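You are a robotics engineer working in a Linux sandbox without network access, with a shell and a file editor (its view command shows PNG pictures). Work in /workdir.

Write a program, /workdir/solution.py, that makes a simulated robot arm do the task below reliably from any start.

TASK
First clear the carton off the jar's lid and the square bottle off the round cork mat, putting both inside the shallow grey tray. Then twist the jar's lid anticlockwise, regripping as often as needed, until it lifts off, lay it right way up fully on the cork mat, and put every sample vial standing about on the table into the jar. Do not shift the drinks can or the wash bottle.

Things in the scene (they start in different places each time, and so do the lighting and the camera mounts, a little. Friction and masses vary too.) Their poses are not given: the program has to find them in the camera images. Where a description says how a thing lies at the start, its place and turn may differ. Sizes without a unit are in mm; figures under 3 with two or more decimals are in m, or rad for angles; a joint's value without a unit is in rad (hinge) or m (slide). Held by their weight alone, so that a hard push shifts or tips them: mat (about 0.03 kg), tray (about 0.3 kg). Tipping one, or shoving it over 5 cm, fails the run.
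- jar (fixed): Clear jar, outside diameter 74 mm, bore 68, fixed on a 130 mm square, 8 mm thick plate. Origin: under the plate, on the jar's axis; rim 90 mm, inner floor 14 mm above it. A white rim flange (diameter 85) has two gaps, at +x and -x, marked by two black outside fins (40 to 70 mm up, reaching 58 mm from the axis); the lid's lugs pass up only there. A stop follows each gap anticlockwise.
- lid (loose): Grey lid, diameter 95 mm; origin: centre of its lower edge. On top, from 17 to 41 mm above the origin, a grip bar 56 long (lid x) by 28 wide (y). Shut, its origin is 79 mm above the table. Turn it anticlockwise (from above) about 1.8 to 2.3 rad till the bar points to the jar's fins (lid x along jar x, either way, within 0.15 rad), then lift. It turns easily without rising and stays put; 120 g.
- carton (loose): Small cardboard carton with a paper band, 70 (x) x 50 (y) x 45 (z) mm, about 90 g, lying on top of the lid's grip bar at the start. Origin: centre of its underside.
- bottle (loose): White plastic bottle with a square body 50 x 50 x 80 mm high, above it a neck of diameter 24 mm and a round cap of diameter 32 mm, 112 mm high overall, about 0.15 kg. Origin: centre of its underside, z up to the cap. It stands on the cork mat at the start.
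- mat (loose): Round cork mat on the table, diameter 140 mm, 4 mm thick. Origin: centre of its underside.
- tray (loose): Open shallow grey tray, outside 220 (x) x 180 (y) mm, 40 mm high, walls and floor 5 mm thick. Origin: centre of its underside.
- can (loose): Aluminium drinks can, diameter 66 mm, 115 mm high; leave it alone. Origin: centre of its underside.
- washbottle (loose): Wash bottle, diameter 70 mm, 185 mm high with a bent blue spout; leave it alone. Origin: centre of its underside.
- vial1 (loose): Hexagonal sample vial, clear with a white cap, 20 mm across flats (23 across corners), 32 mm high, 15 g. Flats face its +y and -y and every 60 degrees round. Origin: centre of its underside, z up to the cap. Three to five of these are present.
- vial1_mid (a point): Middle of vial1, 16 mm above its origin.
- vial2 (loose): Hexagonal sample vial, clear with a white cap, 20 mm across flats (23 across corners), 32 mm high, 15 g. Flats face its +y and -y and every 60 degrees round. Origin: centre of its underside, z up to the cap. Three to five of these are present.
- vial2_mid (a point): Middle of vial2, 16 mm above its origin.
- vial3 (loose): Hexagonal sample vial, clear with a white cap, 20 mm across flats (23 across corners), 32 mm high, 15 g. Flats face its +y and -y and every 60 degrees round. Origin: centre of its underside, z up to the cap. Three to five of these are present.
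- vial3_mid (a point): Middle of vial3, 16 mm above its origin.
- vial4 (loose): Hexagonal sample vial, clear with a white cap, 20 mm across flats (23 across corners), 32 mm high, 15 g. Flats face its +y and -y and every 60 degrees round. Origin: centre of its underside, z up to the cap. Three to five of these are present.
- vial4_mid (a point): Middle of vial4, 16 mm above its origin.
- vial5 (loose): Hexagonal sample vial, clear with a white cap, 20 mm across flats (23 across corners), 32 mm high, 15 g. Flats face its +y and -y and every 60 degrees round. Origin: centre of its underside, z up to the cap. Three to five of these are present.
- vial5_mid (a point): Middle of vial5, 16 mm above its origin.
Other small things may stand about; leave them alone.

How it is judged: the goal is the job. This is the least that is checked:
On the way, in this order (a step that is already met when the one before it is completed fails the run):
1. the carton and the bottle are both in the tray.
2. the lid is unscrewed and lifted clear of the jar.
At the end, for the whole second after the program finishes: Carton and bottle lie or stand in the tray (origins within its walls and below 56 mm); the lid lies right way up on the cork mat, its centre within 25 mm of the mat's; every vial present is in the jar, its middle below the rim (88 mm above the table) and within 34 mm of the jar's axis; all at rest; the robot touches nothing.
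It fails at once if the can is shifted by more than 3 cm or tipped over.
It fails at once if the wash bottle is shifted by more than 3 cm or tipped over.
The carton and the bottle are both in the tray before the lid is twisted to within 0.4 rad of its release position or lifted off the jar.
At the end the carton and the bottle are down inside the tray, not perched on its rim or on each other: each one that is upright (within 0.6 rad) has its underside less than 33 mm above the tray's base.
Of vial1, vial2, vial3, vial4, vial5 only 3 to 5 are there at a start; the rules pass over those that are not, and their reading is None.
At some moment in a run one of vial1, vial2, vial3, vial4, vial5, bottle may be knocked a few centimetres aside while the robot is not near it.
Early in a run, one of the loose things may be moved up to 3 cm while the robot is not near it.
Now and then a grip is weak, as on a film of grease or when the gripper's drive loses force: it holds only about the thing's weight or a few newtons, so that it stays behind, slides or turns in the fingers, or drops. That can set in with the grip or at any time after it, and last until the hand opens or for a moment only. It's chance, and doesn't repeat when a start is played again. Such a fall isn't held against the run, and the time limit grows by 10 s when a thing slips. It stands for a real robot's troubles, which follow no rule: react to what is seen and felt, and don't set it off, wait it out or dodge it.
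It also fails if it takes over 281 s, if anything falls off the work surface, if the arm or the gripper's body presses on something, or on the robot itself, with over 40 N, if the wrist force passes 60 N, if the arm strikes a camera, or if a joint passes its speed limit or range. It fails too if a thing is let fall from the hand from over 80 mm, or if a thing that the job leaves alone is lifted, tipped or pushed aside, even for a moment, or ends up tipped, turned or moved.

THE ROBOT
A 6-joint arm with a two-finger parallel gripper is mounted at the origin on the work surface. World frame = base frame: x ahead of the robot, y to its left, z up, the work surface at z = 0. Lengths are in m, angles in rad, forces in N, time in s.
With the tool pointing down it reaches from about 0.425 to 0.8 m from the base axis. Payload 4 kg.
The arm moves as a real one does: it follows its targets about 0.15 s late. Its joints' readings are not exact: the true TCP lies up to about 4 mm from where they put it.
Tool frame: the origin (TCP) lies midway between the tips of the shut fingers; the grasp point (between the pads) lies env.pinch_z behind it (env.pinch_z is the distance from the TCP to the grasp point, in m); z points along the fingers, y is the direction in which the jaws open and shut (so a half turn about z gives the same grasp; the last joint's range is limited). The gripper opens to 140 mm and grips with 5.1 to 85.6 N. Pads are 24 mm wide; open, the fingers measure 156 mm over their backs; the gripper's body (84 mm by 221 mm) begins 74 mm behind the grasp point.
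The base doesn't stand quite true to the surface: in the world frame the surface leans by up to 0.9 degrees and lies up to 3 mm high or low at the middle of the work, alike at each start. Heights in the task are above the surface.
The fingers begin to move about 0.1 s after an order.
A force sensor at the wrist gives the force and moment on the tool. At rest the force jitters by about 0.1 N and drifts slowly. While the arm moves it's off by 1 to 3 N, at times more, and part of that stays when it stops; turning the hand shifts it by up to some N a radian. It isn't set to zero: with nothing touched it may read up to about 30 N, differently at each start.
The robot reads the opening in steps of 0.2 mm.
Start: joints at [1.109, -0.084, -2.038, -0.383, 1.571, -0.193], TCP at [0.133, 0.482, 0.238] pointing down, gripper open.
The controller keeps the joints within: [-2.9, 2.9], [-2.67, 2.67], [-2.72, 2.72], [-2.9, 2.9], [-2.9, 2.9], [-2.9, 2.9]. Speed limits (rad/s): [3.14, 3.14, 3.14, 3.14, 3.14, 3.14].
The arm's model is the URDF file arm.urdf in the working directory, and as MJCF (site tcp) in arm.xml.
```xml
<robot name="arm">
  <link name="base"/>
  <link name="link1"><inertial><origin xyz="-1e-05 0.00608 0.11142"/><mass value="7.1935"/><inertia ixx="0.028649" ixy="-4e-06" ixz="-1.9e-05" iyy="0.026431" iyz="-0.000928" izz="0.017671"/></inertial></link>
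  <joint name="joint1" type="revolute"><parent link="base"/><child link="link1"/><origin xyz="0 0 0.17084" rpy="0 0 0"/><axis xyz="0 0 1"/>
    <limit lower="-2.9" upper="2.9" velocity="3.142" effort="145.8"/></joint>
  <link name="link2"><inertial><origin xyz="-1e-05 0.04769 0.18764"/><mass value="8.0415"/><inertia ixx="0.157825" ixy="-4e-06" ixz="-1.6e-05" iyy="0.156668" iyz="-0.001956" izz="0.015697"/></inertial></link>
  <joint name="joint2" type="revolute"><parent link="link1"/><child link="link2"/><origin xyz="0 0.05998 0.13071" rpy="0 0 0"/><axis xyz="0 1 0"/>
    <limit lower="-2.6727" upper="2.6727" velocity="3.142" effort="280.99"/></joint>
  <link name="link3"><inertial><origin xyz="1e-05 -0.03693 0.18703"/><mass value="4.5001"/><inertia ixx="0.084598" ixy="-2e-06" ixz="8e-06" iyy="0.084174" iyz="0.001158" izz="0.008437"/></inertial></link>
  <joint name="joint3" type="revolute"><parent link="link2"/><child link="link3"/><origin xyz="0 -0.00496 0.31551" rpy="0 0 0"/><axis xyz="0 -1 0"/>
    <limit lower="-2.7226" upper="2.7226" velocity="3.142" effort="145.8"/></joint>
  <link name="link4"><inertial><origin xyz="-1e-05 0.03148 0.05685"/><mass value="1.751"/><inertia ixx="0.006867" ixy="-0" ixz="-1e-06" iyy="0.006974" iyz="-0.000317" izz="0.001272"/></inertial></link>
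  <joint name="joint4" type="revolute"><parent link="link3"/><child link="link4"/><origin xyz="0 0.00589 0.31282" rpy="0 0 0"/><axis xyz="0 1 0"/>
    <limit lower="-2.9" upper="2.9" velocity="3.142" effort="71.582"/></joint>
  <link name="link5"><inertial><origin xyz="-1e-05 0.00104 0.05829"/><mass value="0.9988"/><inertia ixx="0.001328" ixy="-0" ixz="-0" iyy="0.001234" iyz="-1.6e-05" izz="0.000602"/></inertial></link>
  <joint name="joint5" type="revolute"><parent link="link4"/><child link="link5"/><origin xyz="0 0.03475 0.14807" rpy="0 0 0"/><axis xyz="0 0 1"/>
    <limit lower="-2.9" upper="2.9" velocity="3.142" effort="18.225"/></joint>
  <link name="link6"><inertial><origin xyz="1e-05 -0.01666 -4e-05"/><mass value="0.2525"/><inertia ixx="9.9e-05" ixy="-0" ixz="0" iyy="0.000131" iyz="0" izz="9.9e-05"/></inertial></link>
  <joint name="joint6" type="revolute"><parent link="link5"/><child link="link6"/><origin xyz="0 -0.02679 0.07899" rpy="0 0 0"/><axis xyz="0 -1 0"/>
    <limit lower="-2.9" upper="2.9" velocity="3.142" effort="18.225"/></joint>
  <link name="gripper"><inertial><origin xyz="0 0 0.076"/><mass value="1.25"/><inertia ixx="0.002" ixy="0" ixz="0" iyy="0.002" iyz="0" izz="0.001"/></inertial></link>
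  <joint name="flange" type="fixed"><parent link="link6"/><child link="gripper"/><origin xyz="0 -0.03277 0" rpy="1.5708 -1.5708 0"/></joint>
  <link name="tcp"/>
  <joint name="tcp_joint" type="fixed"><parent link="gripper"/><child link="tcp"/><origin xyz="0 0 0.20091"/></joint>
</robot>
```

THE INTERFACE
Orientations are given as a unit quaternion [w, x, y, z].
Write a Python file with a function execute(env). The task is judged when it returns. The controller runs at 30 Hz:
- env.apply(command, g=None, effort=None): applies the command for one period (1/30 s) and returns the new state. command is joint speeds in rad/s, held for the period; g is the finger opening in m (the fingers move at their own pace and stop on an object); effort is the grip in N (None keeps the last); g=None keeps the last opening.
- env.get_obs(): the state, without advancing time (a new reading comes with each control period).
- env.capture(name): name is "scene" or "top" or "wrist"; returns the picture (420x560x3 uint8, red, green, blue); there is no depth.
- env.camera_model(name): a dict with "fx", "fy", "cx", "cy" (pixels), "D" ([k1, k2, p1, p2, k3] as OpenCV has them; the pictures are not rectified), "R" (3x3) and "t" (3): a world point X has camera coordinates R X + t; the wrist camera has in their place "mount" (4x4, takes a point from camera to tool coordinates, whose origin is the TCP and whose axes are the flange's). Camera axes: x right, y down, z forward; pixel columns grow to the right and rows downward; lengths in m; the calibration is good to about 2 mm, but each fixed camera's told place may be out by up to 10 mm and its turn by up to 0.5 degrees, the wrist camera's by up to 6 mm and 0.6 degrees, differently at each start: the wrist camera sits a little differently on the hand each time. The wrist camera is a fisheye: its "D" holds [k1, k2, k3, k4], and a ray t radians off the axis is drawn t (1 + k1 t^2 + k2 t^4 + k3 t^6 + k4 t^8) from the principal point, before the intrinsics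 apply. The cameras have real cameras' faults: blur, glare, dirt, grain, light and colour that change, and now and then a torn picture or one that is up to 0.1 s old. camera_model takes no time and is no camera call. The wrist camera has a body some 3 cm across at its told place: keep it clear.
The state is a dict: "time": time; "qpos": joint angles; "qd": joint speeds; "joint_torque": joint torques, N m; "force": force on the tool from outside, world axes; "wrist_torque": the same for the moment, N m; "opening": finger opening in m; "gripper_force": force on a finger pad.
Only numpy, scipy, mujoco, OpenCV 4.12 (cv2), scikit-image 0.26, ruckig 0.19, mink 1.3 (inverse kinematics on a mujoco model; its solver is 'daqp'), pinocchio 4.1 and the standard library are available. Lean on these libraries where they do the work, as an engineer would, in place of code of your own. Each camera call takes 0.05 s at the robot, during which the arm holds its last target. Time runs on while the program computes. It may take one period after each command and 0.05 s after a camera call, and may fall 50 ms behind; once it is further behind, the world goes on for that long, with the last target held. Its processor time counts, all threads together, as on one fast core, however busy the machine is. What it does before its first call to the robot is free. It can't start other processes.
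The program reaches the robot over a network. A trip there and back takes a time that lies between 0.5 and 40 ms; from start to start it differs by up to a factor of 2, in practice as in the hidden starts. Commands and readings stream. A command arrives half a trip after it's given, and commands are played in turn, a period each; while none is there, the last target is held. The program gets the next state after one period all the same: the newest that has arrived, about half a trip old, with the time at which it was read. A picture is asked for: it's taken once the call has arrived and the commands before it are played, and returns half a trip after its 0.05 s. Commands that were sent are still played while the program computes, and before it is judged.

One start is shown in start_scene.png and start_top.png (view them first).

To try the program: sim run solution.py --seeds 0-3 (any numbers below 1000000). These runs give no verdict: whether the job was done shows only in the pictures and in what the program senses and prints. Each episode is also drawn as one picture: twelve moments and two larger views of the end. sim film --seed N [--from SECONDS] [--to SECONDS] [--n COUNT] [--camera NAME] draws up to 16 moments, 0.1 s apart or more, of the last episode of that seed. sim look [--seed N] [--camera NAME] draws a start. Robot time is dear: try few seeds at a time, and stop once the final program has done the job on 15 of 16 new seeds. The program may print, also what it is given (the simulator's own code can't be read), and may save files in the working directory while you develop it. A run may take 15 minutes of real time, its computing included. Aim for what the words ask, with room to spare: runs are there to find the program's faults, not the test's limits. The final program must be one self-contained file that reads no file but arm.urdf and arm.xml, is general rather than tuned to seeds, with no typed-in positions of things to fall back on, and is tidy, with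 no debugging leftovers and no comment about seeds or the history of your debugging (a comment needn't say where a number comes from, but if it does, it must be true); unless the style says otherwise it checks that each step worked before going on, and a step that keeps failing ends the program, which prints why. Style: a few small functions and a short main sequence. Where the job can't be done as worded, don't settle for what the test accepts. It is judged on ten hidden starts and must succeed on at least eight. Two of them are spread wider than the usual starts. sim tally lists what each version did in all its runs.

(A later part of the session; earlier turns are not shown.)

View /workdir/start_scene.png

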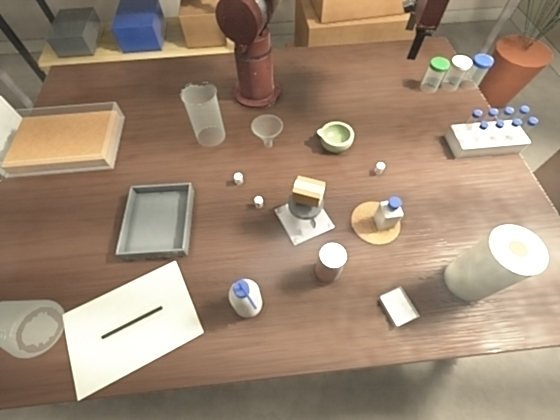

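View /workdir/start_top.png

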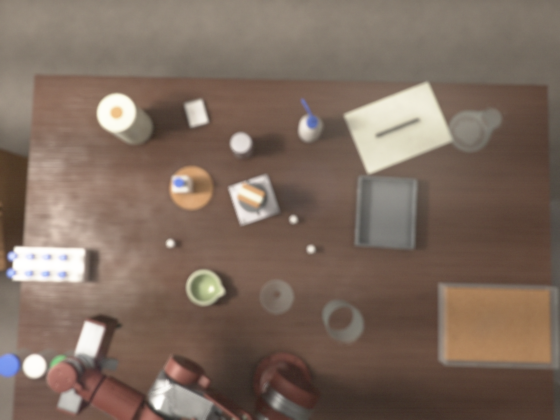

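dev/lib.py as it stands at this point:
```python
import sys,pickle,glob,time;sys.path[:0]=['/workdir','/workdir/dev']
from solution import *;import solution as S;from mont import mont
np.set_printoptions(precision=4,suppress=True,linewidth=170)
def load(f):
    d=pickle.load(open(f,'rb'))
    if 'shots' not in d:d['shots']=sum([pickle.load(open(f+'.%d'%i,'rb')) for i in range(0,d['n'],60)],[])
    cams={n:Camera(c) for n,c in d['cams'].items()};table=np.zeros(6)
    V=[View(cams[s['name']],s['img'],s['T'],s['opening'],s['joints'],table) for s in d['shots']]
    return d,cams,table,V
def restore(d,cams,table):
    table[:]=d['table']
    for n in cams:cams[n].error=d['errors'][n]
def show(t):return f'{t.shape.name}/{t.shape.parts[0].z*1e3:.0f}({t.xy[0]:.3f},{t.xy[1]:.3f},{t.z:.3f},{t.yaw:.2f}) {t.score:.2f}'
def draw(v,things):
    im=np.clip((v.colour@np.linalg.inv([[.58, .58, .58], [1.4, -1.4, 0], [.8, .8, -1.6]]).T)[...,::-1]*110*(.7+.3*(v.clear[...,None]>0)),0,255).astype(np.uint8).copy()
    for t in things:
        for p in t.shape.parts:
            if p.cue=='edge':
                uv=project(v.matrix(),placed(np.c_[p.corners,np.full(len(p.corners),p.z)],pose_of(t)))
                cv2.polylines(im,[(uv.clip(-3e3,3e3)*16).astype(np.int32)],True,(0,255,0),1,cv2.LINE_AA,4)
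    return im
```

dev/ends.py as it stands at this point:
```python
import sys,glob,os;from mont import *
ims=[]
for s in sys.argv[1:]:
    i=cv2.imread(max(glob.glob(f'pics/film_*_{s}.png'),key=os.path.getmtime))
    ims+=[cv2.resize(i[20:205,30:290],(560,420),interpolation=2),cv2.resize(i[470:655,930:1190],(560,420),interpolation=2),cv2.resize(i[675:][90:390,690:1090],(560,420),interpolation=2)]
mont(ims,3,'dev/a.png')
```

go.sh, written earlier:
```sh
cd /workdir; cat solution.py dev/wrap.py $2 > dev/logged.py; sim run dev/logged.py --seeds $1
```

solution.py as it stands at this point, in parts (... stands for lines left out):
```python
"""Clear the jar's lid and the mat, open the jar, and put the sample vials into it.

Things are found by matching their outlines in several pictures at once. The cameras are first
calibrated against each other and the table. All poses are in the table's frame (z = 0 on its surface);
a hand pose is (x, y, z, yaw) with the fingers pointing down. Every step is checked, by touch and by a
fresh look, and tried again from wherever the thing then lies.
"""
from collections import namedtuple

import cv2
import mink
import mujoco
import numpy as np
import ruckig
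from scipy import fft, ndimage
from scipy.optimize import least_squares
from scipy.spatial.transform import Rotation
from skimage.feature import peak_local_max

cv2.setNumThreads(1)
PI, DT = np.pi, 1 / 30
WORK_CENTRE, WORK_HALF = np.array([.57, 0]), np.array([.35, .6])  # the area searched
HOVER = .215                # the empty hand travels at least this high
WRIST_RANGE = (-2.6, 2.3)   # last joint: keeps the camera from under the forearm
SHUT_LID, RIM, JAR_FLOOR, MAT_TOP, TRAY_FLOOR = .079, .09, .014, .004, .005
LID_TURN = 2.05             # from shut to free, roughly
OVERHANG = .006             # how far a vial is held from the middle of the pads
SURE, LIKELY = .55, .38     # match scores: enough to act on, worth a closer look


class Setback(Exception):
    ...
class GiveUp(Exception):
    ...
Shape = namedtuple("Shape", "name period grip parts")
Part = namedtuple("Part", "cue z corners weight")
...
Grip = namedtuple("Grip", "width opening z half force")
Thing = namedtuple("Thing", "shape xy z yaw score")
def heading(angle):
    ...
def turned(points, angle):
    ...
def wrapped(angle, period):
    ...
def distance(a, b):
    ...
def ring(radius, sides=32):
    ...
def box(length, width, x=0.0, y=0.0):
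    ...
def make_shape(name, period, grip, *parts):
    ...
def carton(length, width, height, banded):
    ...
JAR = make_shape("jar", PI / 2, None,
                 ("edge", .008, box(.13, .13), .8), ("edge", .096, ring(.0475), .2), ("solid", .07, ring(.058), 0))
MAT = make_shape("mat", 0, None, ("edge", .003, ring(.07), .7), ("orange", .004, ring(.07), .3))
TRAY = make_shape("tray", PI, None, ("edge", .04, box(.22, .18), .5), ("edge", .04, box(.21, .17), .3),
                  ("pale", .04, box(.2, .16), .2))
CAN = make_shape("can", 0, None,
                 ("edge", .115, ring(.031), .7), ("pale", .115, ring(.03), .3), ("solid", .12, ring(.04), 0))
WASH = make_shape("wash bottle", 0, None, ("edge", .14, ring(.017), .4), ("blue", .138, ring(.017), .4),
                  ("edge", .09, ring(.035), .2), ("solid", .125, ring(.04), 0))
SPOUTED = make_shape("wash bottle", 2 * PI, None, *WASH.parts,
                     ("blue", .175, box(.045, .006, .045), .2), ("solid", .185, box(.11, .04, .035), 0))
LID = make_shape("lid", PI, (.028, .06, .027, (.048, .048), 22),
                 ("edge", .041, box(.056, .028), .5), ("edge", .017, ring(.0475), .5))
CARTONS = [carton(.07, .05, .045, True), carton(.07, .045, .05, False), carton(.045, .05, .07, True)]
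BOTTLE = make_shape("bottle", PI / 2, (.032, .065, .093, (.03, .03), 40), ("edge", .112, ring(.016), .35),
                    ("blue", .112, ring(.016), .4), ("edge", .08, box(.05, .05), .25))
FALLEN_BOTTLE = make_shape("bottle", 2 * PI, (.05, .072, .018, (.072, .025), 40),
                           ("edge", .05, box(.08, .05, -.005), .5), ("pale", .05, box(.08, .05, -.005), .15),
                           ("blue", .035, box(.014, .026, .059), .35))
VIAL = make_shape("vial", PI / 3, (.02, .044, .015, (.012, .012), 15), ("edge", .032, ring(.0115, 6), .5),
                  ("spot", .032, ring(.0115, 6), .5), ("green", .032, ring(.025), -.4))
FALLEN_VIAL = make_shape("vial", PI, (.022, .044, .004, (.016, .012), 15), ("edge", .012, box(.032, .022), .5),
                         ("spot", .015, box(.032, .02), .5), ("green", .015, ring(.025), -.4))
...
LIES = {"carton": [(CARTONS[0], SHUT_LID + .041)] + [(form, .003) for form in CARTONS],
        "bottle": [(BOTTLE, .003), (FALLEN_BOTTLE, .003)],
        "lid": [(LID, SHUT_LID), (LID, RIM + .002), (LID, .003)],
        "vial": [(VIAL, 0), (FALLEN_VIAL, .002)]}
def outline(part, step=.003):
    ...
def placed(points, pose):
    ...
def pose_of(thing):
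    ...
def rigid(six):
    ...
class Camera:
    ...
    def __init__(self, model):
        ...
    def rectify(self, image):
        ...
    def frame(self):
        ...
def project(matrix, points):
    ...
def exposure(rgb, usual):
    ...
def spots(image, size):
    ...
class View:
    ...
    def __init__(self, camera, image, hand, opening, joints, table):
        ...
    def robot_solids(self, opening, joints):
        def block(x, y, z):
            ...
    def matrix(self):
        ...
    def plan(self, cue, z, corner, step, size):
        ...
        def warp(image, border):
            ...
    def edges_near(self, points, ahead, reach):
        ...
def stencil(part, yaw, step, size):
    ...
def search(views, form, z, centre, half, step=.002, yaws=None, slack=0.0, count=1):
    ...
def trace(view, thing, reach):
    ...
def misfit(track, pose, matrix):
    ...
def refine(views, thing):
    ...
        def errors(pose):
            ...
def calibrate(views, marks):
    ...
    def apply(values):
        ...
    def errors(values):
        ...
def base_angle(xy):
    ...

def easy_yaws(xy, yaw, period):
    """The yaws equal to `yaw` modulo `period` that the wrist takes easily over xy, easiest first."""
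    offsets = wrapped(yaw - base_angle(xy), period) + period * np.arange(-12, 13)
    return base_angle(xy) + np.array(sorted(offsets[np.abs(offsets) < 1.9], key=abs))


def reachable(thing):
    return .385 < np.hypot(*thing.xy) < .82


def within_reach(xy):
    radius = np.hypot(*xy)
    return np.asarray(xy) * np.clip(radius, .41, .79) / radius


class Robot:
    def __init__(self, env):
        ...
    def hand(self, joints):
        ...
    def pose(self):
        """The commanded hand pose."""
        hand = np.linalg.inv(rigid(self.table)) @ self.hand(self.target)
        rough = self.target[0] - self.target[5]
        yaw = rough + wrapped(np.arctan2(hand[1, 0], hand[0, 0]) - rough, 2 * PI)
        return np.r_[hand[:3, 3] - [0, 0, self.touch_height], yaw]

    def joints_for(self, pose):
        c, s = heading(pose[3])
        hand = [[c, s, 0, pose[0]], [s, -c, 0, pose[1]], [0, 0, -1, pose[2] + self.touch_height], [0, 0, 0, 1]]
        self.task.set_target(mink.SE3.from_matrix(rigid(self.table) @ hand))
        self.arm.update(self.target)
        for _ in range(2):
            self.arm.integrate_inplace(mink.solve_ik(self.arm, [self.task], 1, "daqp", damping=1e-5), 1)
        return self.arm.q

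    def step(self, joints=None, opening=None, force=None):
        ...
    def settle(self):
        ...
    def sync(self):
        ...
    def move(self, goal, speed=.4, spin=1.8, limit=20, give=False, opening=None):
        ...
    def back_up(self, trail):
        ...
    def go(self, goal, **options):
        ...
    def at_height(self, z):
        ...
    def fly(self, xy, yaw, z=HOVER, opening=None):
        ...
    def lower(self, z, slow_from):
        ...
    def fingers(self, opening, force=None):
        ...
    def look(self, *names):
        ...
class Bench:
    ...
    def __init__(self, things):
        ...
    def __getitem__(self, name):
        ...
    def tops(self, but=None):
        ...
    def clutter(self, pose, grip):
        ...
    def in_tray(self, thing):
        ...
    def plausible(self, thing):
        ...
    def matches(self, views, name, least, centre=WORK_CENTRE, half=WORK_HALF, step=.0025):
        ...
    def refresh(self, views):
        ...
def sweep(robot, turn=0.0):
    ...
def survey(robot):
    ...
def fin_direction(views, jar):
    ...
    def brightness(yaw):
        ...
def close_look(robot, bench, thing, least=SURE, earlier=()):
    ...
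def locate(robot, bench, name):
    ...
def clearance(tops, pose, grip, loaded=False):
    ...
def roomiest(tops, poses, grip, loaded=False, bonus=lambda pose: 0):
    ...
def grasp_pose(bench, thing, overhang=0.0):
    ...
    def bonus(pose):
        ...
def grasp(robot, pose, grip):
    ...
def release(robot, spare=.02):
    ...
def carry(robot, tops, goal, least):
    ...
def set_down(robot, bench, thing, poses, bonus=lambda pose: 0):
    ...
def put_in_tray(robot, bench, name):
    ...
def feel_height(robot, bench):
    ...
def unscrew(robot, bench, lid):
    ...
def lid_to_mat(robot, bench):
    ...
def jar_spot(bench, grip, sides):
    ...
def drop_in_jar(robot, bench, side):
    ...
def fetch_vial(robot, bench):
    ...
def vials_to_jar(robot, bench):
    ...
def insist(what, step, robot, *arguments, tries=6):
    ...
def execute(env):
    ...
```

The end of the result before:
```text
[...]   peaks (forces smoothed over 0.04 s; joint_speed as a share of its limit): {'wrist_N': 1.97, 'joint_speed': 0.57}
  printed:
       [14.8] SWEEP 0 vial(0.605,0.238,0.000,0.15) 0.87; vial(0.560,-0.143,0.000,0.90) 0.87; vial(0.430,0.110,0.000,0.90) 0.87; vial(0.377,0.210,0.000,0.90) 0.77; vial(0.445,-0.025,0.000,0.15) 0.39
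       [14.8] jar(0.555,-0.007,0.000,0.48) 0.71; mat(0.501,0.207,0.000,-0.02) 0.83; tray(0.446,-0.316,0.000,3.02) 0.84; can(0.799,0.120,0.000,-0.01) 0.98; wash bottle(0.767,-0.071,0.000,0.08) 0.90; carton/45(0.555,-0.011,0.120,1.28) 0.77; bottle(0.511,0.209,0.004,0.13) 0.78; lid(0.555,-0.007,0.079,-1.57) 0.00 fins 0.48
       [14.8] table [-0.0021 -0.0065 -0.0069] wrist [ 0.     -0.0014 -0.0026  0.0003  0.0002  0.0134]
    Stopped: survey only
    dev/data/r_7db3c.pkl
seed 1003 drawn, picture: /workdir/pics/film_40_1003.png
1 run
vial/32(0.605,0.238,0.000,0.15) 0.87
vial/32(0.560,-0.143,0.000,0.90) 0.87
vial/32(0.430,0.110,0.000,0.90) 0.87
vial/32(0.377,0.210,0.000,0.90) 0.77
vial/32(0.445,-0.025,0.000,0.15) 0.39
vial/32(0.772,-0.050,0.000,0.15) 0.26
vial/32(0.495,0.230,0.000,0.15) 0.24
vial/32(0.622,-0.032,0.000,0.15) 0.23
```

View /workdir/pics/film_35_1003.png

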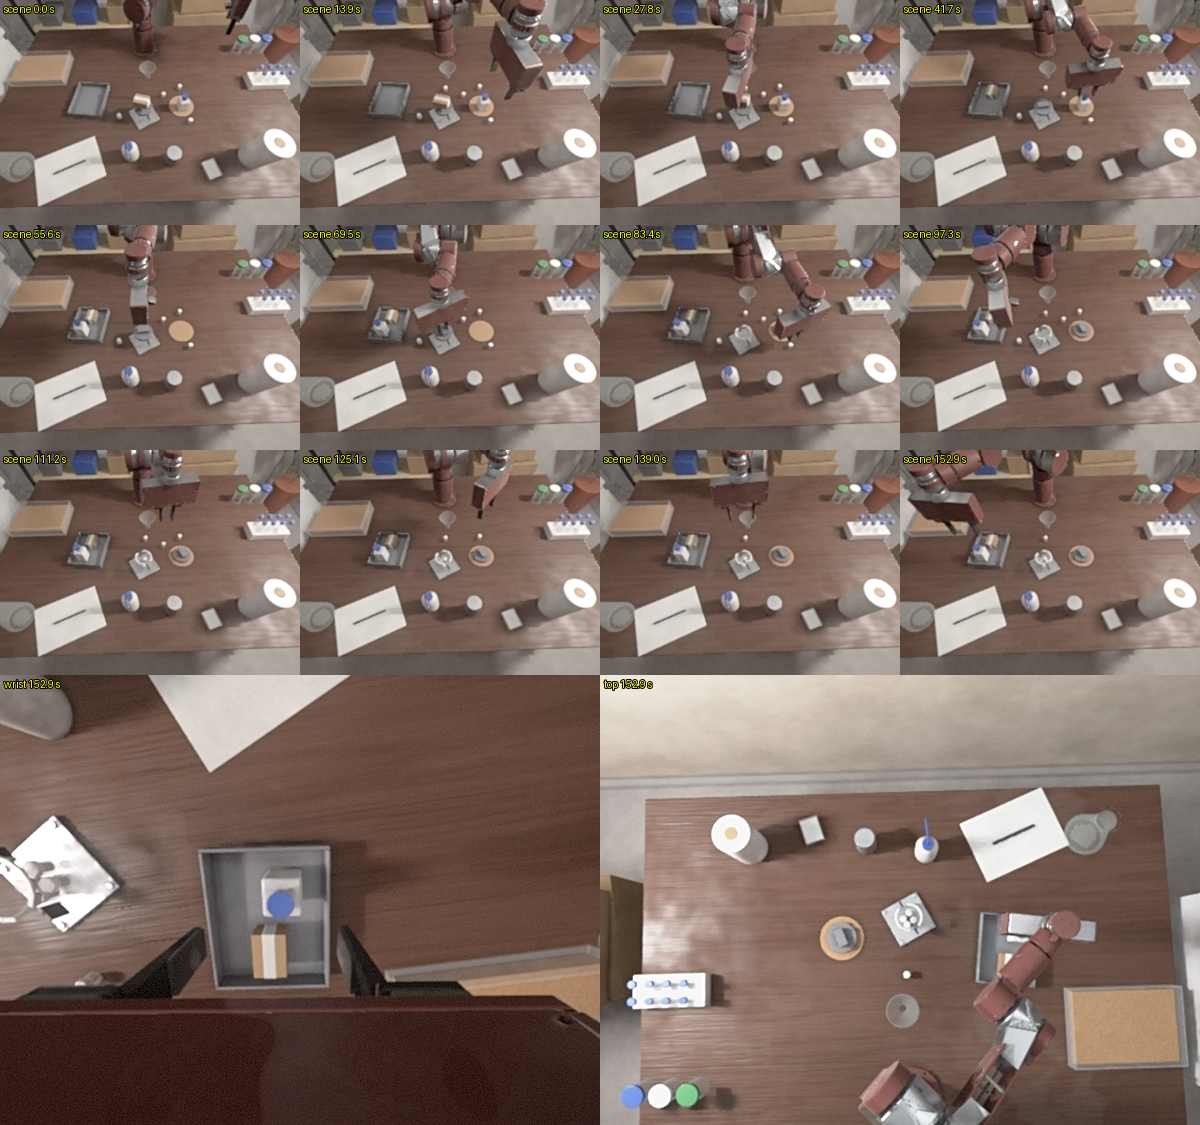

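```bash
cd /workdir; python - <<'E'
s=open('solution.py').read()
def R(a,b):
    global s
    assert s.count(a)==1,(s.count(a),a);s=s.replace(a,b)
R("return .385 < np.hypot","return .335 < np.hypot")
R("np.clip(radius, .41, .79)","np.clip(radius, NEAREST, .79)")
R("WRIST_RANGE = ","NEAREST = .425              # nearer the base axis than this, the hand has to lean\nWRIST_RANGE = ")
R('''def reachable(''','''def lean(xy):
    """The tilt of the hand over xy: near the base the fingers point inwards, so that the wrist stays out."""
    angle = np.clip((NEAREST - np.hypot(*xy)) / .26, 0, .4)
    return Rotation.from_rotvec([*angle * heading(base_angle(xy) + PI / 2), 0]).as_matrix()


def reachable(''')
R('''        rough = self.target[0] - self.target[5]
        yaw = rough + wrapped(np.arctan2(hand[1, 0], hand[0, 0]) - rough, 2 * PI)
''','''        ahead, rough = lean(hand[:2, 3]).T @ hand[:3, 0], self.target[0] - self.target[5]
        yaw = rough + wrapped(np.arctan2(ahead[1], ahead[0]) - rough, 2 * PI)
''')
R('''        hand = [[c, s, 0, pose[0]], [s, -c, 0, pose[1]], [0, 0, -1, pose[2] + self.touch_height], [0, 0, 0, 1]]
''','''        hand = rigid(np.r_[pose[:2], pose[2] + self.touch_height, 0, 0, 0])
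        hand[:3, :3] = lean(pose[:2]) @ [[c, s, 0], [s, -c, 0], [0, 0, -1]]
''')
R("a hand pose is (x, y, z, yaw) with the fingers pointing down. Every step is checked, by touch and by a\nfresh look, and tried again from wherever the thing then lies.","a hand pose is (x, y, z, yaw) with the fingers pointing down. Every step is checked, by touch or by a\nfresh look, and tried again from wherever the thing then lies.")
open('solution.py','w').write(s)
import sys;sys.path.insert(0,'dev');from lib import *
d=pickle.load(open('dev/data/r_7db3c.pkl','rb'))
class E:
    def camera_model(s,n):return d['cams'][n]
    def get_obs(s):return dict(qpos=np.array([0,.3,-1.7,-.4,1.571,0]))
r=Robot(E())
for x in(.5,.425,.4,.375,.35,.335):
  for z in(.01,.22):
    for i in range(20):r.target=r.joints_for(np.array([x,0,z,.3]))
    r.hand(r.target);print(x,z,r.target.round(2),r.pose(),r.arm.data.xpos[4].round(3))
E
sh dev/go.sh 1003 | cut -c1-200 | tail -28; sim film --seed 1003 --from 130 --to 150 --n 12 --camera scene
```

```text
0.5 0.01 [-0.19  0.56 -2.27 -1.26  1.57 -0.49] [0.5  0.   0.01 0.3 ] [0.27  0.009 0.27 ]
0.5 0.22 [-0.19 -0.06 -2.08 -0.45  1.57 -0.49] [ 0.5  -0.    0.22  0.3 ] [0.27  0.009 0.48 ]
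0.425 0.01 [-0.23  0.48 -2.53 -1.44  1.57 -0.53] [0.425 0.    0.01  0.3  ] [0.196 0.017 0.27 ]
0.425 0.22 [-0.23 -0.33 -2.29 -0.39  1.57 -0.53] [0.425 0.    0.22  0.3  ] [0.196 0.017 0.48 ]
0.4 0.01 [-0.24  0.37 -2.53 -1.24  1.57 -0.54] [ 0.4  -0.    0.01  0.3 ] [0.197 0.014 0.291]
0.4 0.22 [-0.24 -0.36 -2.24 -0.22  1.57 -0.54] [ 0.4  -0.    0.22  0.3 ] [0.197 0.014 0.501]
0.375 0.01 [-0.26  0.28 -2.53 -1.05  1.57 -0.56] [ 0.375 -0.     0.01   0.3  ] [0.199 0.011 0.309]
0.375 0.22 [-0.26 -0.37 -2.19 -0.06  1.57 -0.56] [0.375 0.    0.22  0.3  ] [0.199 0.011 0.519]
0.35 0.01 [-0.28  0.21 -2.51 -0.86  1.57 -0.58] [0.35 0.   0.01 0.3 ] [0.202 0.006 0.324]
0.35 0.22 [-0.28 -0.37 -2.14  0.09  1.57 -0.58] [ 0.35 -0.    0.22  0.3 ] [0.202 0.006 0.534]
0.335 0.01 [-0.29  0.18 -2.5  -0.76  1.57 -0.59] [0.335 0.    0.01  0.3  ] [0.205 0.002 0.332]
0.335 0.22 [-0.29 -0.36 -2.11  0.17  1.57 -0.59] [0.335 0.    0.22  0.3  ] [0.205 0.002 0.542]
       [66.0]   grasp [ 0.554 -0.007  0.106 -1.495] open 0.0278 f 22.0
       [74.8]   release [0.501 0.207 0.031 0.393] open 0.0278 f 22.0 th 0.0003
       [78.7] see 6 lid(0.501,0.207,0.003,0.38) 0.82
     78.7 s  done: move the lid to the mat
       [81.2] see 7 vial(0.606,0.240,0.000,0.41) 0.93
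       [85.8]   grasp [0.601 0.237 0.016 0.43 ] open 0.0197 f 15.0
       [91.5]   release [ 0.566 -0.007  0.052 -0.   ] open 0.0197 f 15.0 th 0.0003
       [95.8] see 8 vial(0.561,-0.142,0.000,0.76) 0.93
       [100.3]   grasp [ 0.563 -0.148  0.017 -1.385] open 0.0197 f 15.0
       [106.1]   release [ 0.544 -0.007  0.052 -0.   ] open 0.0197 f 15.0 th 0.0003
       [110.0] see 9 vial(0.430,0.110,0.000,0.76) 0.90
       [114.6]   grasp [ 0.424  0.112  0.016 -0.325] open 0.0197 f 15.0
       [120.3]   release [ 0.555 -0.018  0.052 -1.571] open 0.0197 f 15.0 th 0.0003
       [124.8] see 10 vial(0.377,0.212,0.000,0.76) 0.85
       [129.4]   grasp [0.382 0.215 0.016 0.707] open 0.0197 f 15.0
       [135.6]   release [ 0.555  0.004  0.063 -1.571] open 0.0197 f 15.0 th 0.0003
       [139.8] see 11 vial(0.379,0.005,0.000,0.29) 0.89
       [144.6]   grasp [ 0.374  0.006  0.017 -0.222] open 0.0219 f 15.0
       [149.9]   release [ 0.562 -0.015  0.067 -0.785] open 0.0213 f 15.0 th 0.0003
       [157.2] SWEEP 12 vial(0.525,-0.412,0.000,0.15) 0.38
       [161.5] see 13 
    161.5 s  done: clear the table of vials
       [164.5] see 14 bottle(0.492,-0.347,0.003,1.41) 0.80
    164.5 s  done: see that the bottle is still in the tray
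    Finished, with 5 vials in the jar
    dev/data/r_7db3c.pkl
seed 1003 drawn, picture: /workdir/pics/film_41_1003.png
1 run
picture: /workdir/pics/part_2_1003.png
```

View /workdir/pics/part_2_1003.png

```bash
cd /workdir; sim film --seed 1003 --from 148 --to 156 --n 12 --camera wrist
```

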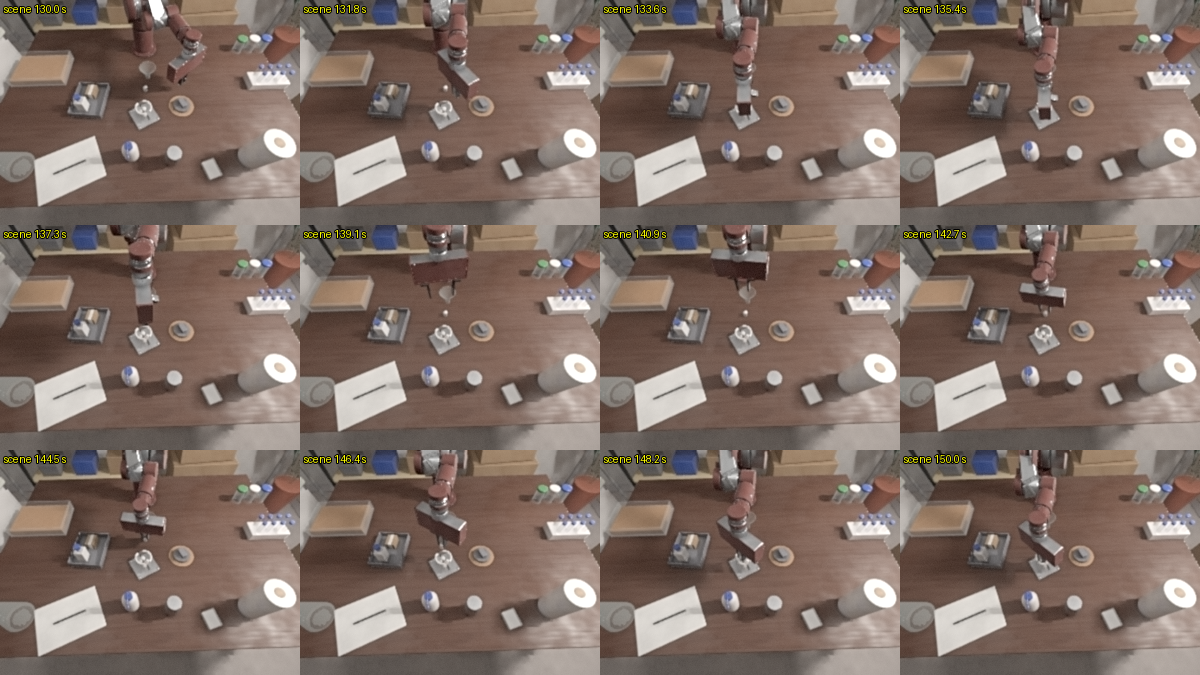

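```text
picture: /workdir/pics/part_3_1003.png
```

View /workdir/pics/part_3_1003.png

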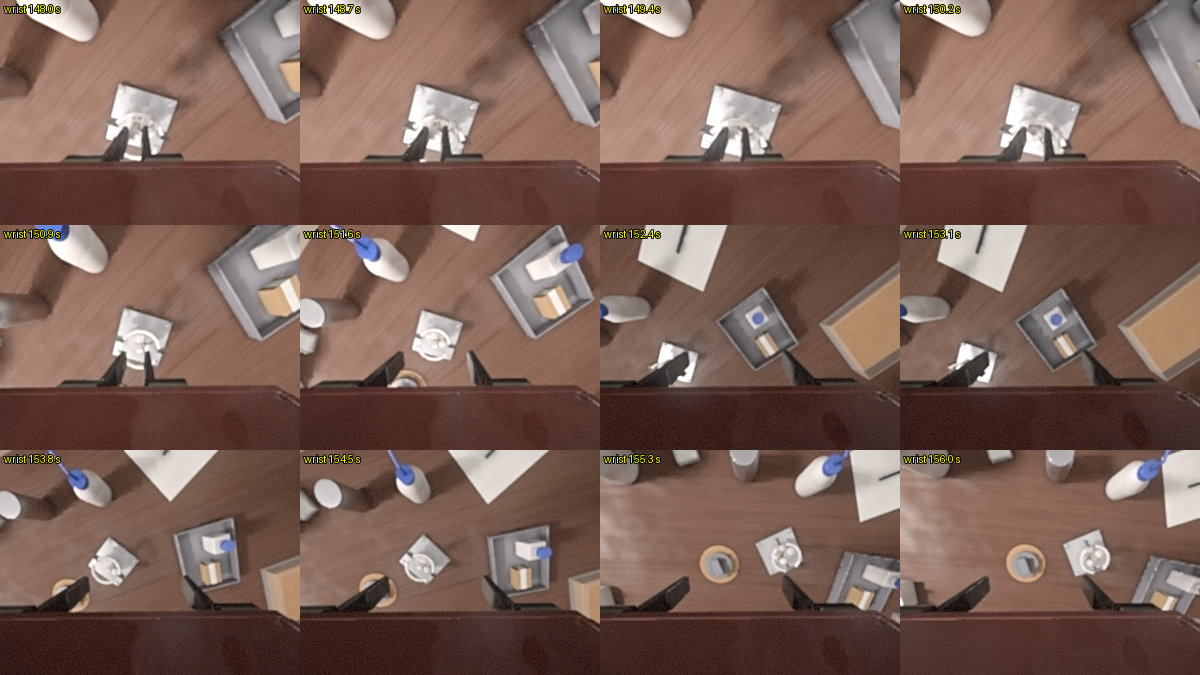

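```bash
cd /workdir; md5sum solution.py; for b in 2001-2004 2005-2008; do sim run solution.py --seeds $b | grep -v "done:\|printed\|drawn"; done; python dev/ends.py 2001 2002 2003 2004; cp dev/a.png dev/b.png; python dev/ends.py 2005 2006 2007 2008
```

View /workdir/dev/b.png

View /workdir/dev/a.png

```text
25d9b02dd05e8e3e89f3cf7e2dae6fdd  solution.py
seed 2001: ran (170.43 s, 10.28 s of it while the program computed)
  peaks (forces smoothed over 0.04 s; joint_speed as a share of its limit): {'wrist_N': 11.26, 'joint_speed': 0.72}
    Finished, with 5 vials in the jar
seed 2002: ran (151.09 s, 9.58 s of it while the program computed)
  peaks (forces smoothed over 0.04 s; joint_speed as a share of its limit): {'wrist_N': 9.44, 'joint_speed': 0.79}
     27.2 s  put the carton in the tray: it slipped from the fingers
    Finished, with 3 vials in the jar
seed 2003: ran (151.43 s, 9.47 s of it while the program computed)
  peaks (forces smoothed over 0.04 s; joint_speed as a share of its limit): {'wrist_N': 12.34, 'joint_speed': 0.77}
    Finished, with 4 vials in the jar
seed 2004: ran (135.37 s, 8.45 s of it while the program computed)
  peaks (forces smoothed over 0.04 s; joint_speed as a share of its limit): {'wrist_N': 8.2, 'joint_speed': 0.57}
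    Finished, with 3 vials in the jar
4 run
seed 2005: ran (144.12 s, 9.06 s of it while the program computed)
  peaks (forces smoothed over 0.04 s; joint_speed as a share of its limit): {'wrist_N': 16.44, 'joint_speed': 0.73}
     27.1 s  put the carton in the tray: it slipped from the fingers
    Finished, with 3 vials in the jar
seed 2006: ran (133.52 s, 8.58 s of it while the program computed)
  peaks (forces smoothed over 0.04 s; joint_speed as a share of its limit): {'wrist_N': 15.28, 'joint_speed': 0.76}
     67.2 s  move the lid to the mat: it slipped from the fingers
     96.2 s  move the lid to the mat: it slipped from the fingers
    Stopped: could not move the lid to the mat: it slipped from the fingers
seed 2007: ran (167.91 s, 9.82 s of it while the program computed)
  peaks (forces smoothed over 0.04 s; joint_speed as a share of its limit): {'wrist_N': 12.7, 'joint_speed': 0.72}
    Finished, with 5 vials in the jar
seed 2008: ran (138.97 s, 8.54 s of it while the program computed)
  peaks (forces smoothed over 0.04 s; joint_speed as a share of its limit): {'wrist_N': 11.9, 'joint_speed': 0.77}
    Finished, with 3 vials in the jar
4 run
```

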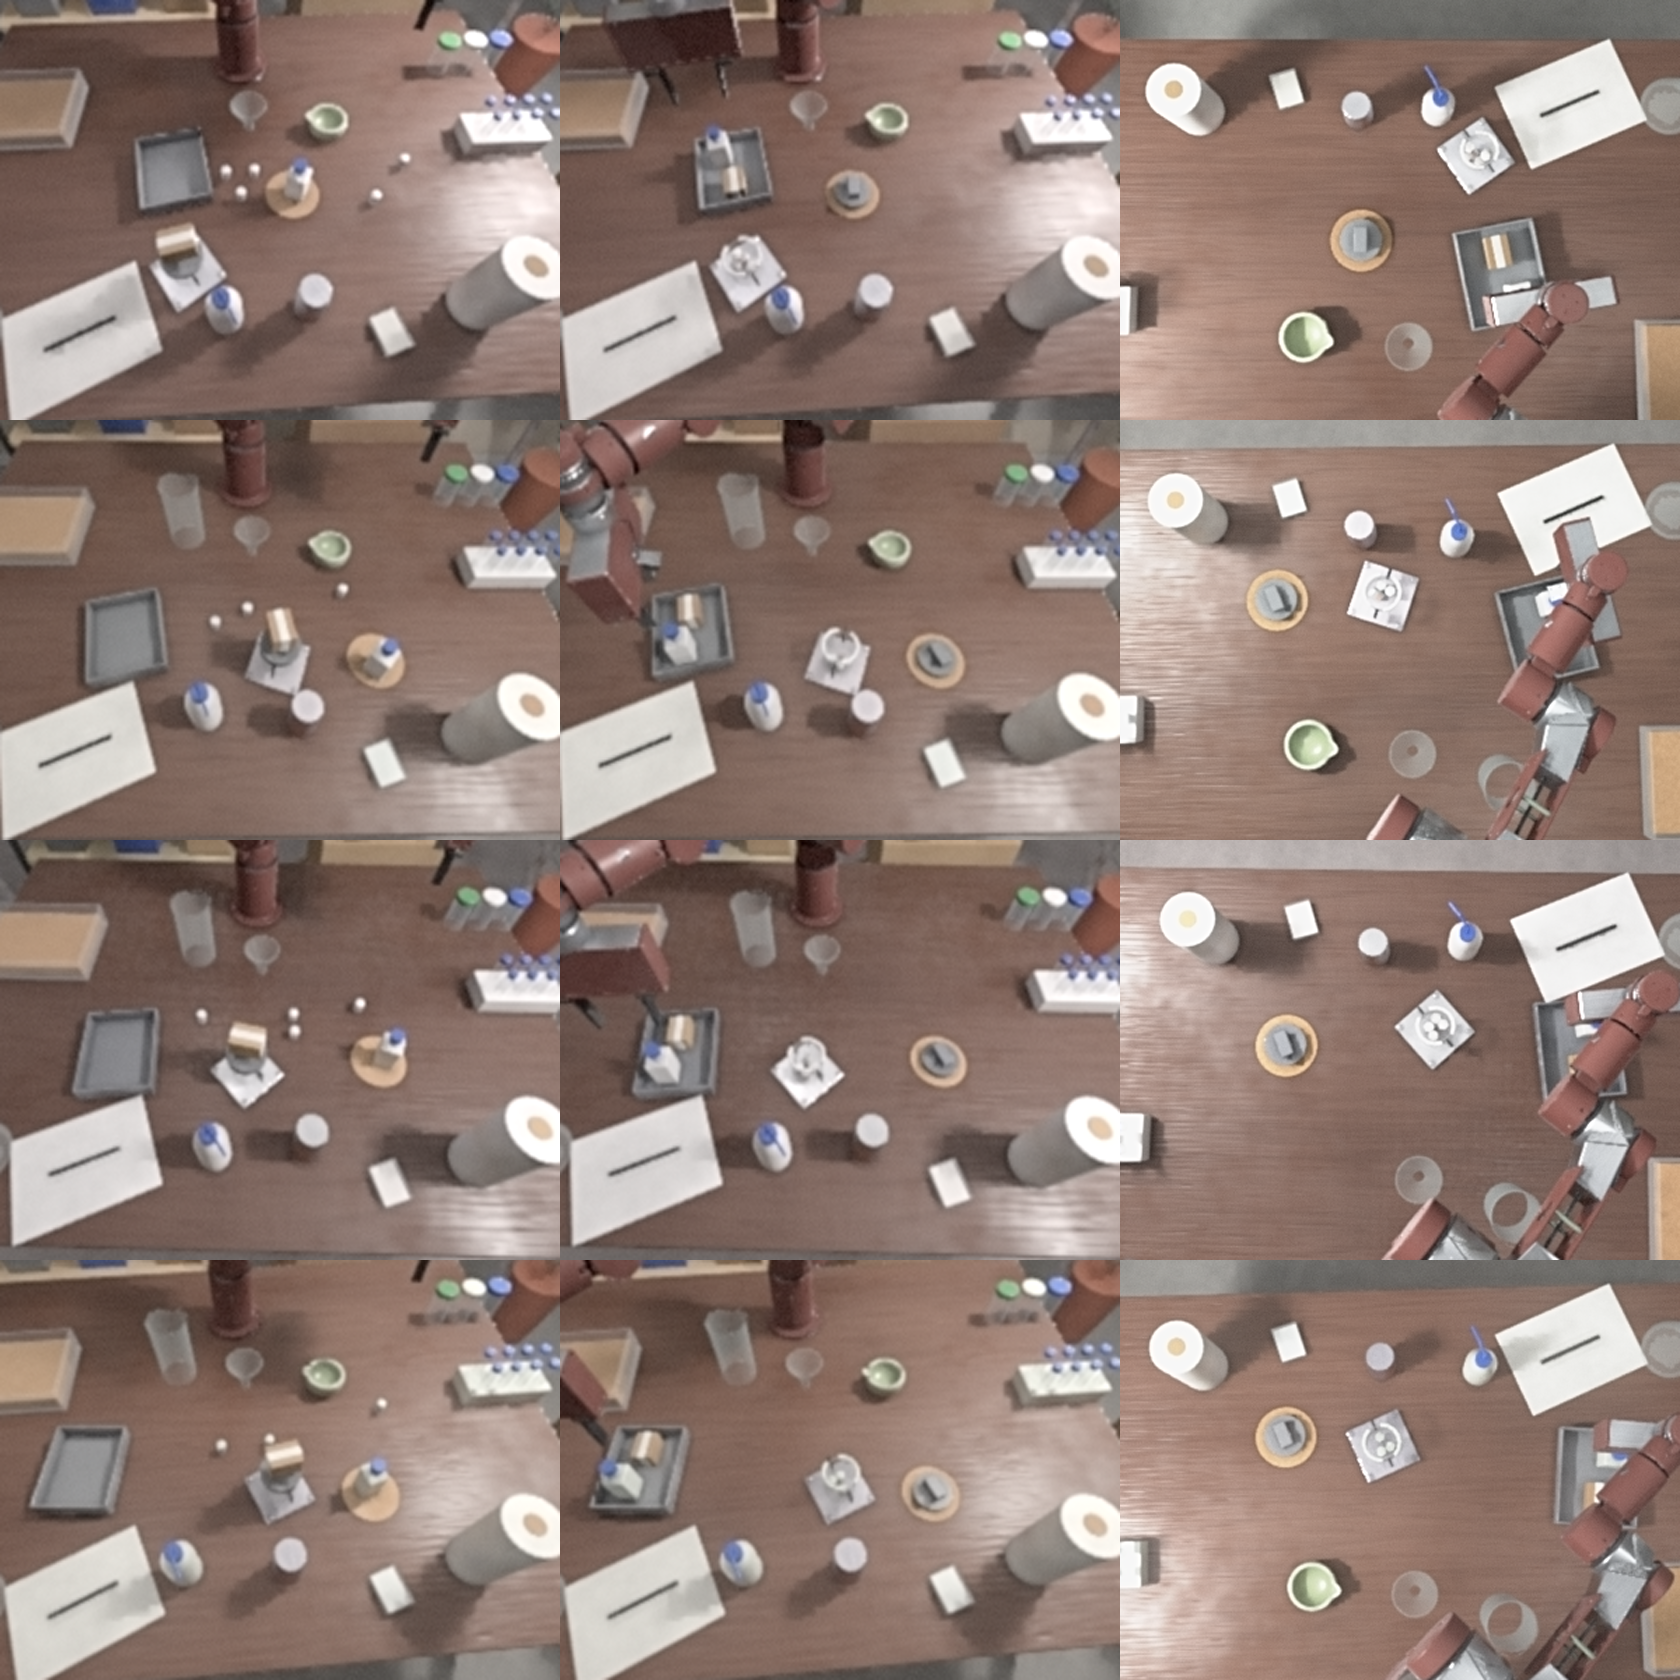

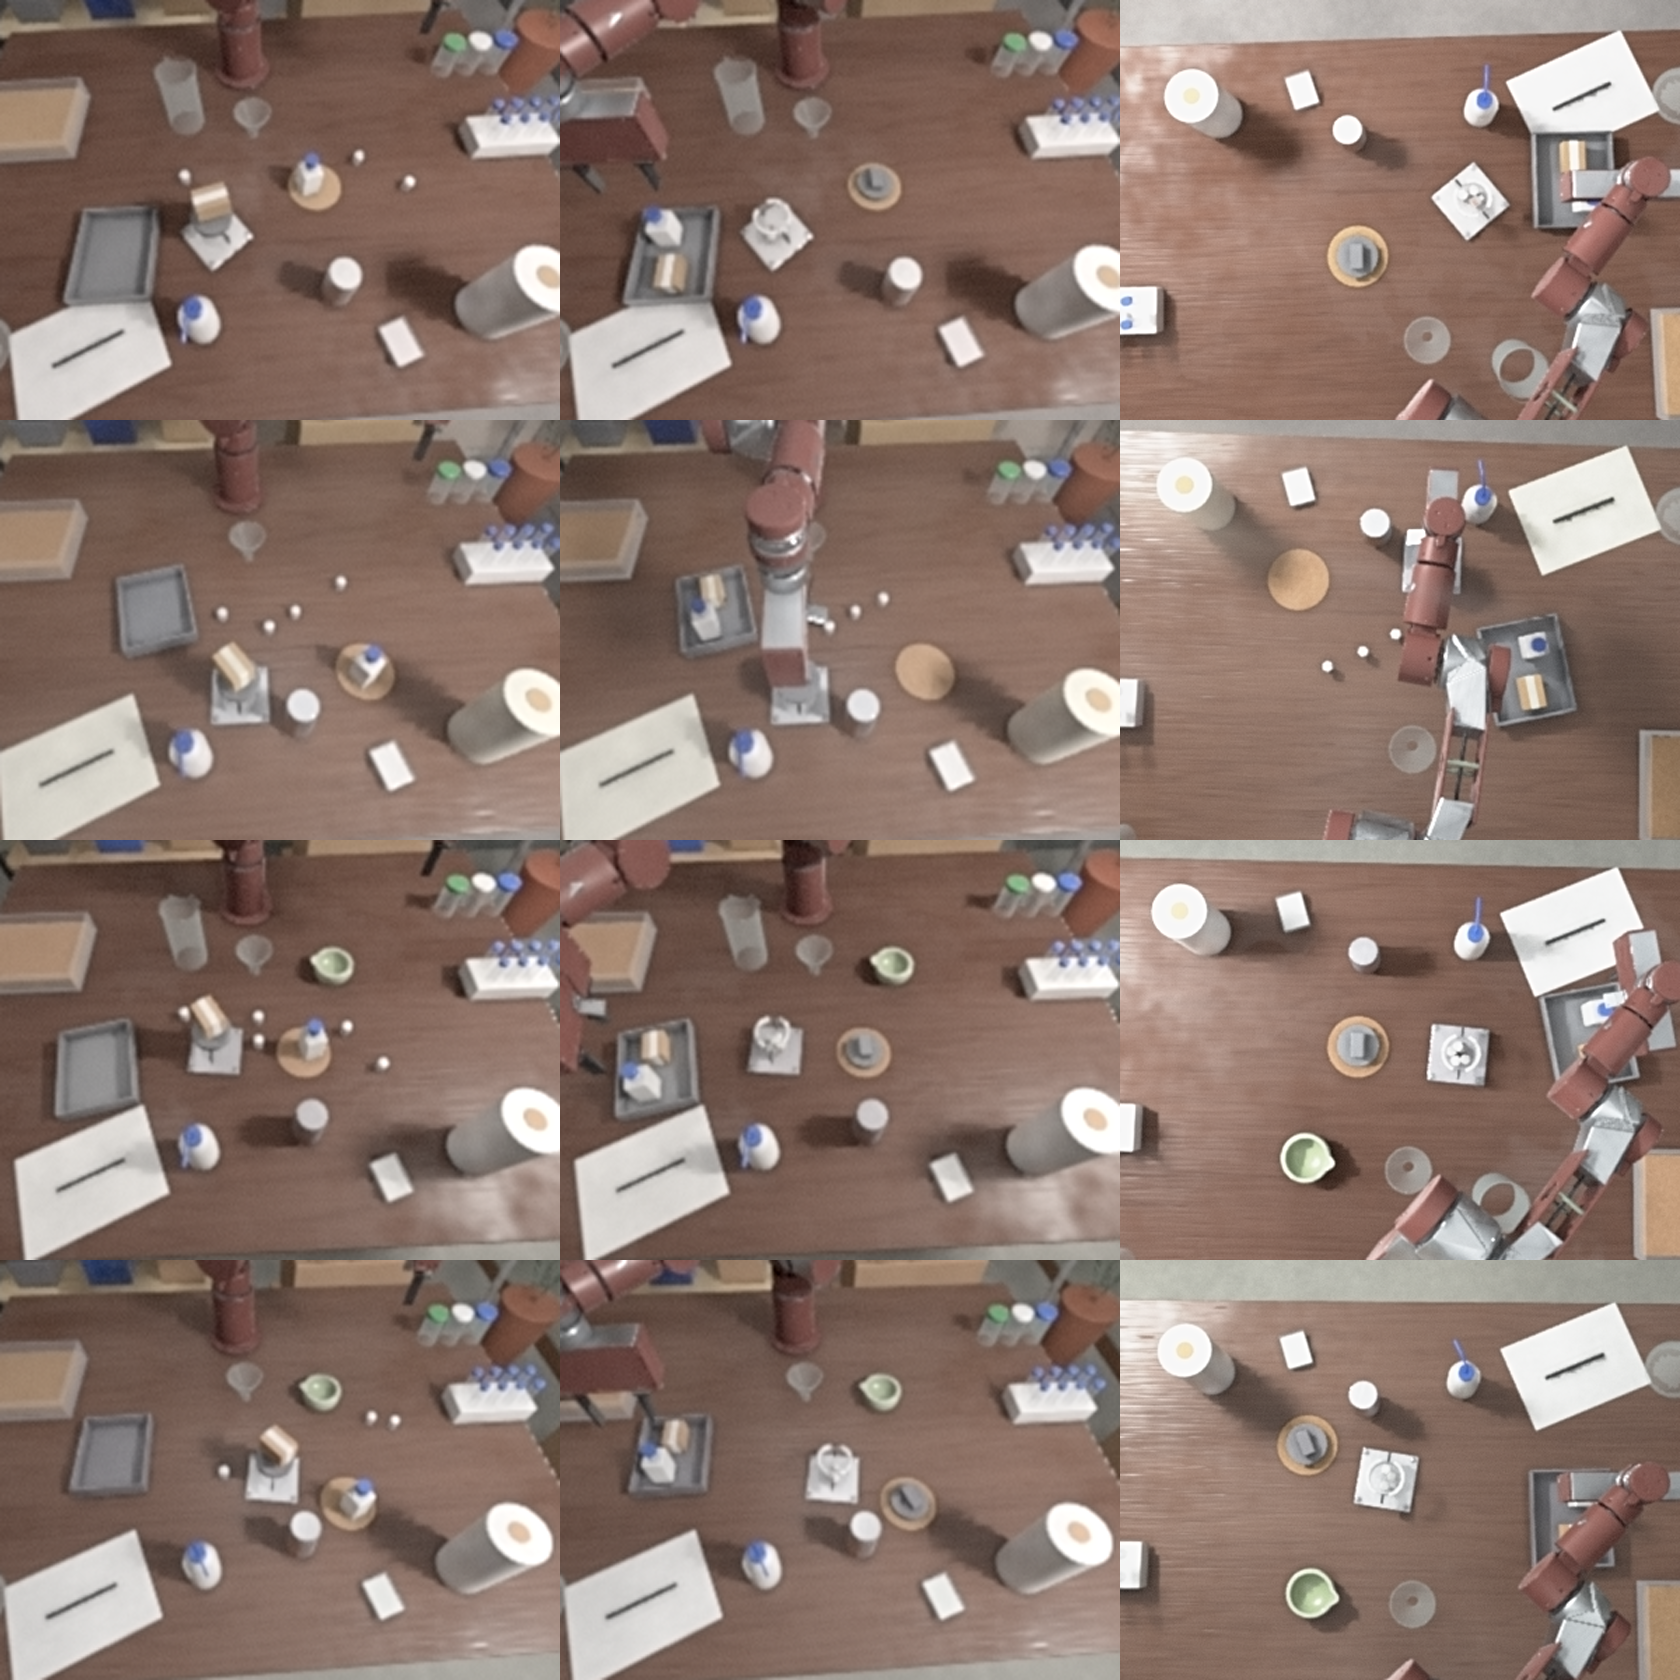

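```bash
cd /workdir; cat > dev/stop.py <<'E'
def lid_to_mat(r,b):
    locate(r,b,'lid');raise GiveUp('look only')
E
sh dev/go.sh 2006 dev/stop.py | cut -c1-420; export OMP_NUM_THREADS=1 OPENBLAS_NUM_THREADS=1; cat > dev/e4.py <<'E'
from lib import *
import os
from multiprocessing import Pool
def one(f):
    d,cams,table,V=load(f);restore(d,cams,table);W=V[:18]
    if len(d['looks'])<2:return f,None
    xy,z,yaw=d['looks'][1]['things']['jar'];o=[f[-9:],'yaw %.2f'%yaw];ims=[]
    def samples(pts,a):
        S=[]
        for v in W:
            px=project(v.matrix(),placed(pts,np.r_[xy,0,a]))[None].astype(np.float32);seen=cv2.remap(v.clear,px,None,0)>0
            S+=list(cv2.remap(v.colour,px,None,1)[seen][:,0])
        return np.log(np.array(S)+.1)
    P=lambda xs,ys,zs:np.array(np.meshgrid(xs,ys,zs)).reshape(3,-1).T
    old=P([-.054,-.048,.048,.054],[0],[.046,.055,.064]);o.append('old %.2f'%(samples(old,yaw).mean()-samples(old,yaw+PI/2).mean()))
    sc=[]
    for a in(yaw,yaw+PI/2):
        s=[]
        for v in W:
            for side in(-1,1):
                g=[]
                for y in(0,-.014,.014):
                    px=project(v.matrix(),placed(P(side*np.array([.051,.055]),[y],[.048,.058,.066]),np.r_[xy,0,a]))[None].astype(np.float32)
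                    g.append(np.where(cv2.remap(v.clear,px,None,0)>0,np.log(cv2.remap(v.colour,px,None,1)[...,0].clip(0)+.1),np.nan)[0])
                s+=list(np.minimum(g[1],g[2])-g[0])
        sc.append(np.nanmean(np.clip(s,0,None)))
    o.append('ridge %.3f %.3f'%tuple(sc))
    L=[l for l in d['looks'] if l['name']=='lid' and l['found']]
    if L:o.append('togo %.2f %.2f'%((yaw-L[0]['found'][0][2])%PI,(yaw+PI/2-L[0]['found'][0][2])%PI))
    return ' '.join(o),1
if __name__=='__main__':
    with Pool(3) as p:print(*[r[0] for r in p.map(one,sorted(glob.glob('dev/data/r_*.pkl'),key=os.path.getmtime))],sep='\n')
E
python dev/e4.py
```

```text
seed 2006: ran (61.72 s, 6.56 s of it while the program computed)
  peaks (forces smoothed over 0.04 s; joint_speed as a share of its limit): {'wrist_N': 18.11, 'joint_speed': 0.76}
  printed:
       [14.8] SWEEP 0 vial(0.478,-0.052,0.000,0.90) 0.85; vial(0.482,0.138,0.000,0.90) 0.85; vial(0.522,0.065,0.000,0.15) 0.84; vial(0.400,0.272,0.000,0.15) 0.84
       [14.8] jar(0.684,-0.013,0.000,-0.02) 0.73; mat(0.642,0.291,0.000,0.00) 0.71; tray(0.449,-0.229,0.000,0.21) 0.82; can(0.755,0.115,0.000,-0.01) 0.99; wash bottle(0.814,-0.113,0.000,0.18) 0.91; carton/45(0.681,-0.018,0.120,0.62) 0.77; bottle(0.655,0.279,0.004,0.61) 0.75; lid(0.684,-0.013,0.079,-0.50) 0.00 fins 1.55
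       [14.8] table [-0.0008 -0.0051 -0.0057] wrist [ 0.0033 -0.0016 -0.0013  0.0008  0.0032  0.0076]
       [22.7] see 1 carton/45(0.682,-0.017,0.120,0.61) 0.80
       [26.7]   grasp [ 0.682 -0.018  0.141  0.615] open 0.0497 f 30.0
       [31.3]   release [ 0.4   -0.24   0.026  0.213] open 0.0497 f 30.0 th 0.0000
       [34.9] see 2 carton/45(0.400,-0.240,0.003,0.20) 0.73
     34.9 s  done: put the carton in the tray
       [38.6] see 3 bottle(0.655,0.279,0.003,0.58) 0.83
       [42.6]   grasp [0.654 0.279 0.095 0.616] open 0.0312 f 40.0
       [48.1]   release [ 0.503 -0.243  0.098 -1.358] open 0.0312 f 40.0 th 0.0000
       [51.7] see 4 bottle(0.503,-0.243,0.003,0.25) 0.86
     51.7 s  done: put the bottle in the tray
     56.9 s  done: feel the lid's height
       [59.8] see 5 lid(0.682,-0.013,0.079,1.07) 0.57
    Stopped: look only
    dev/data/r_469db.pkl
seed 2006 drawn, picture: /workdir/pics/film_50_2006.png
1 run
cf029.pkl yaw 0.53 old -0.28 ridge 0.278 0.005 togo 2.10 0.53
aaa87.pkl yaw 0.83 old 0.26 ridge 0.037 0.235 togo 0.64 2.21
65790.pkl yaw 0.90 old 0.27 ridge 0.006 0.239 togo 0.64 2.21
b6dc2.pkl yaw 1.31 old 0.05 ridge 0.008 0.274 togo 0.62 2.19
7e0e5.pkl yaw 0.35 old -0.30 ridge 0.289 0.003 togo 2.18 0.61
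64200.pkl yaw 0.14 old -0.35 ridge 0.310 0.015 togo 1.90 0.33
3adf8.pkl yaw 1.52 old 0.03 ridge 0.005 0.191 togo 0.32 1.90
e0636.pkl yaw 1.23 old 0.16 ridge 0.007 0.205 togo 0.35 1.92
3605b.pkl yaw 1.49 old 0.19 ridge 0.004 0.202 togo 0.61 2.19
7e460.pkl yaw 1.00 old 0.15 ridge 0.007 0.173 togo 0.56 2.13
1921e.pkl yaw 1.06 old 0.25 ridge 0.025 0.217 togo 0.44 2.01
f96f2.pkl yaw 0.57 old -0.39 ridge 0.289 0.002
ee40f.pkl yaw 1.51 old 0.23 ridge 0.004 0.263 togo 0.63 2.20
9355a.pkl yaw 0.90 old 0.33 ridge 0.017 0.248 togo 0.27 1.84
94131.pkl yaw 1.08 old 0.02 ridge 0.013 0.270 togo 0.57 2.14
7db3c.pkl yaw 0.48 old -0.30 ridge 0.285 0.004 togo 1.99 0.42
469db.pkl yaw -0.02 old 0.01 ridge 0.179 0.011 togo 2.06 0.49
```

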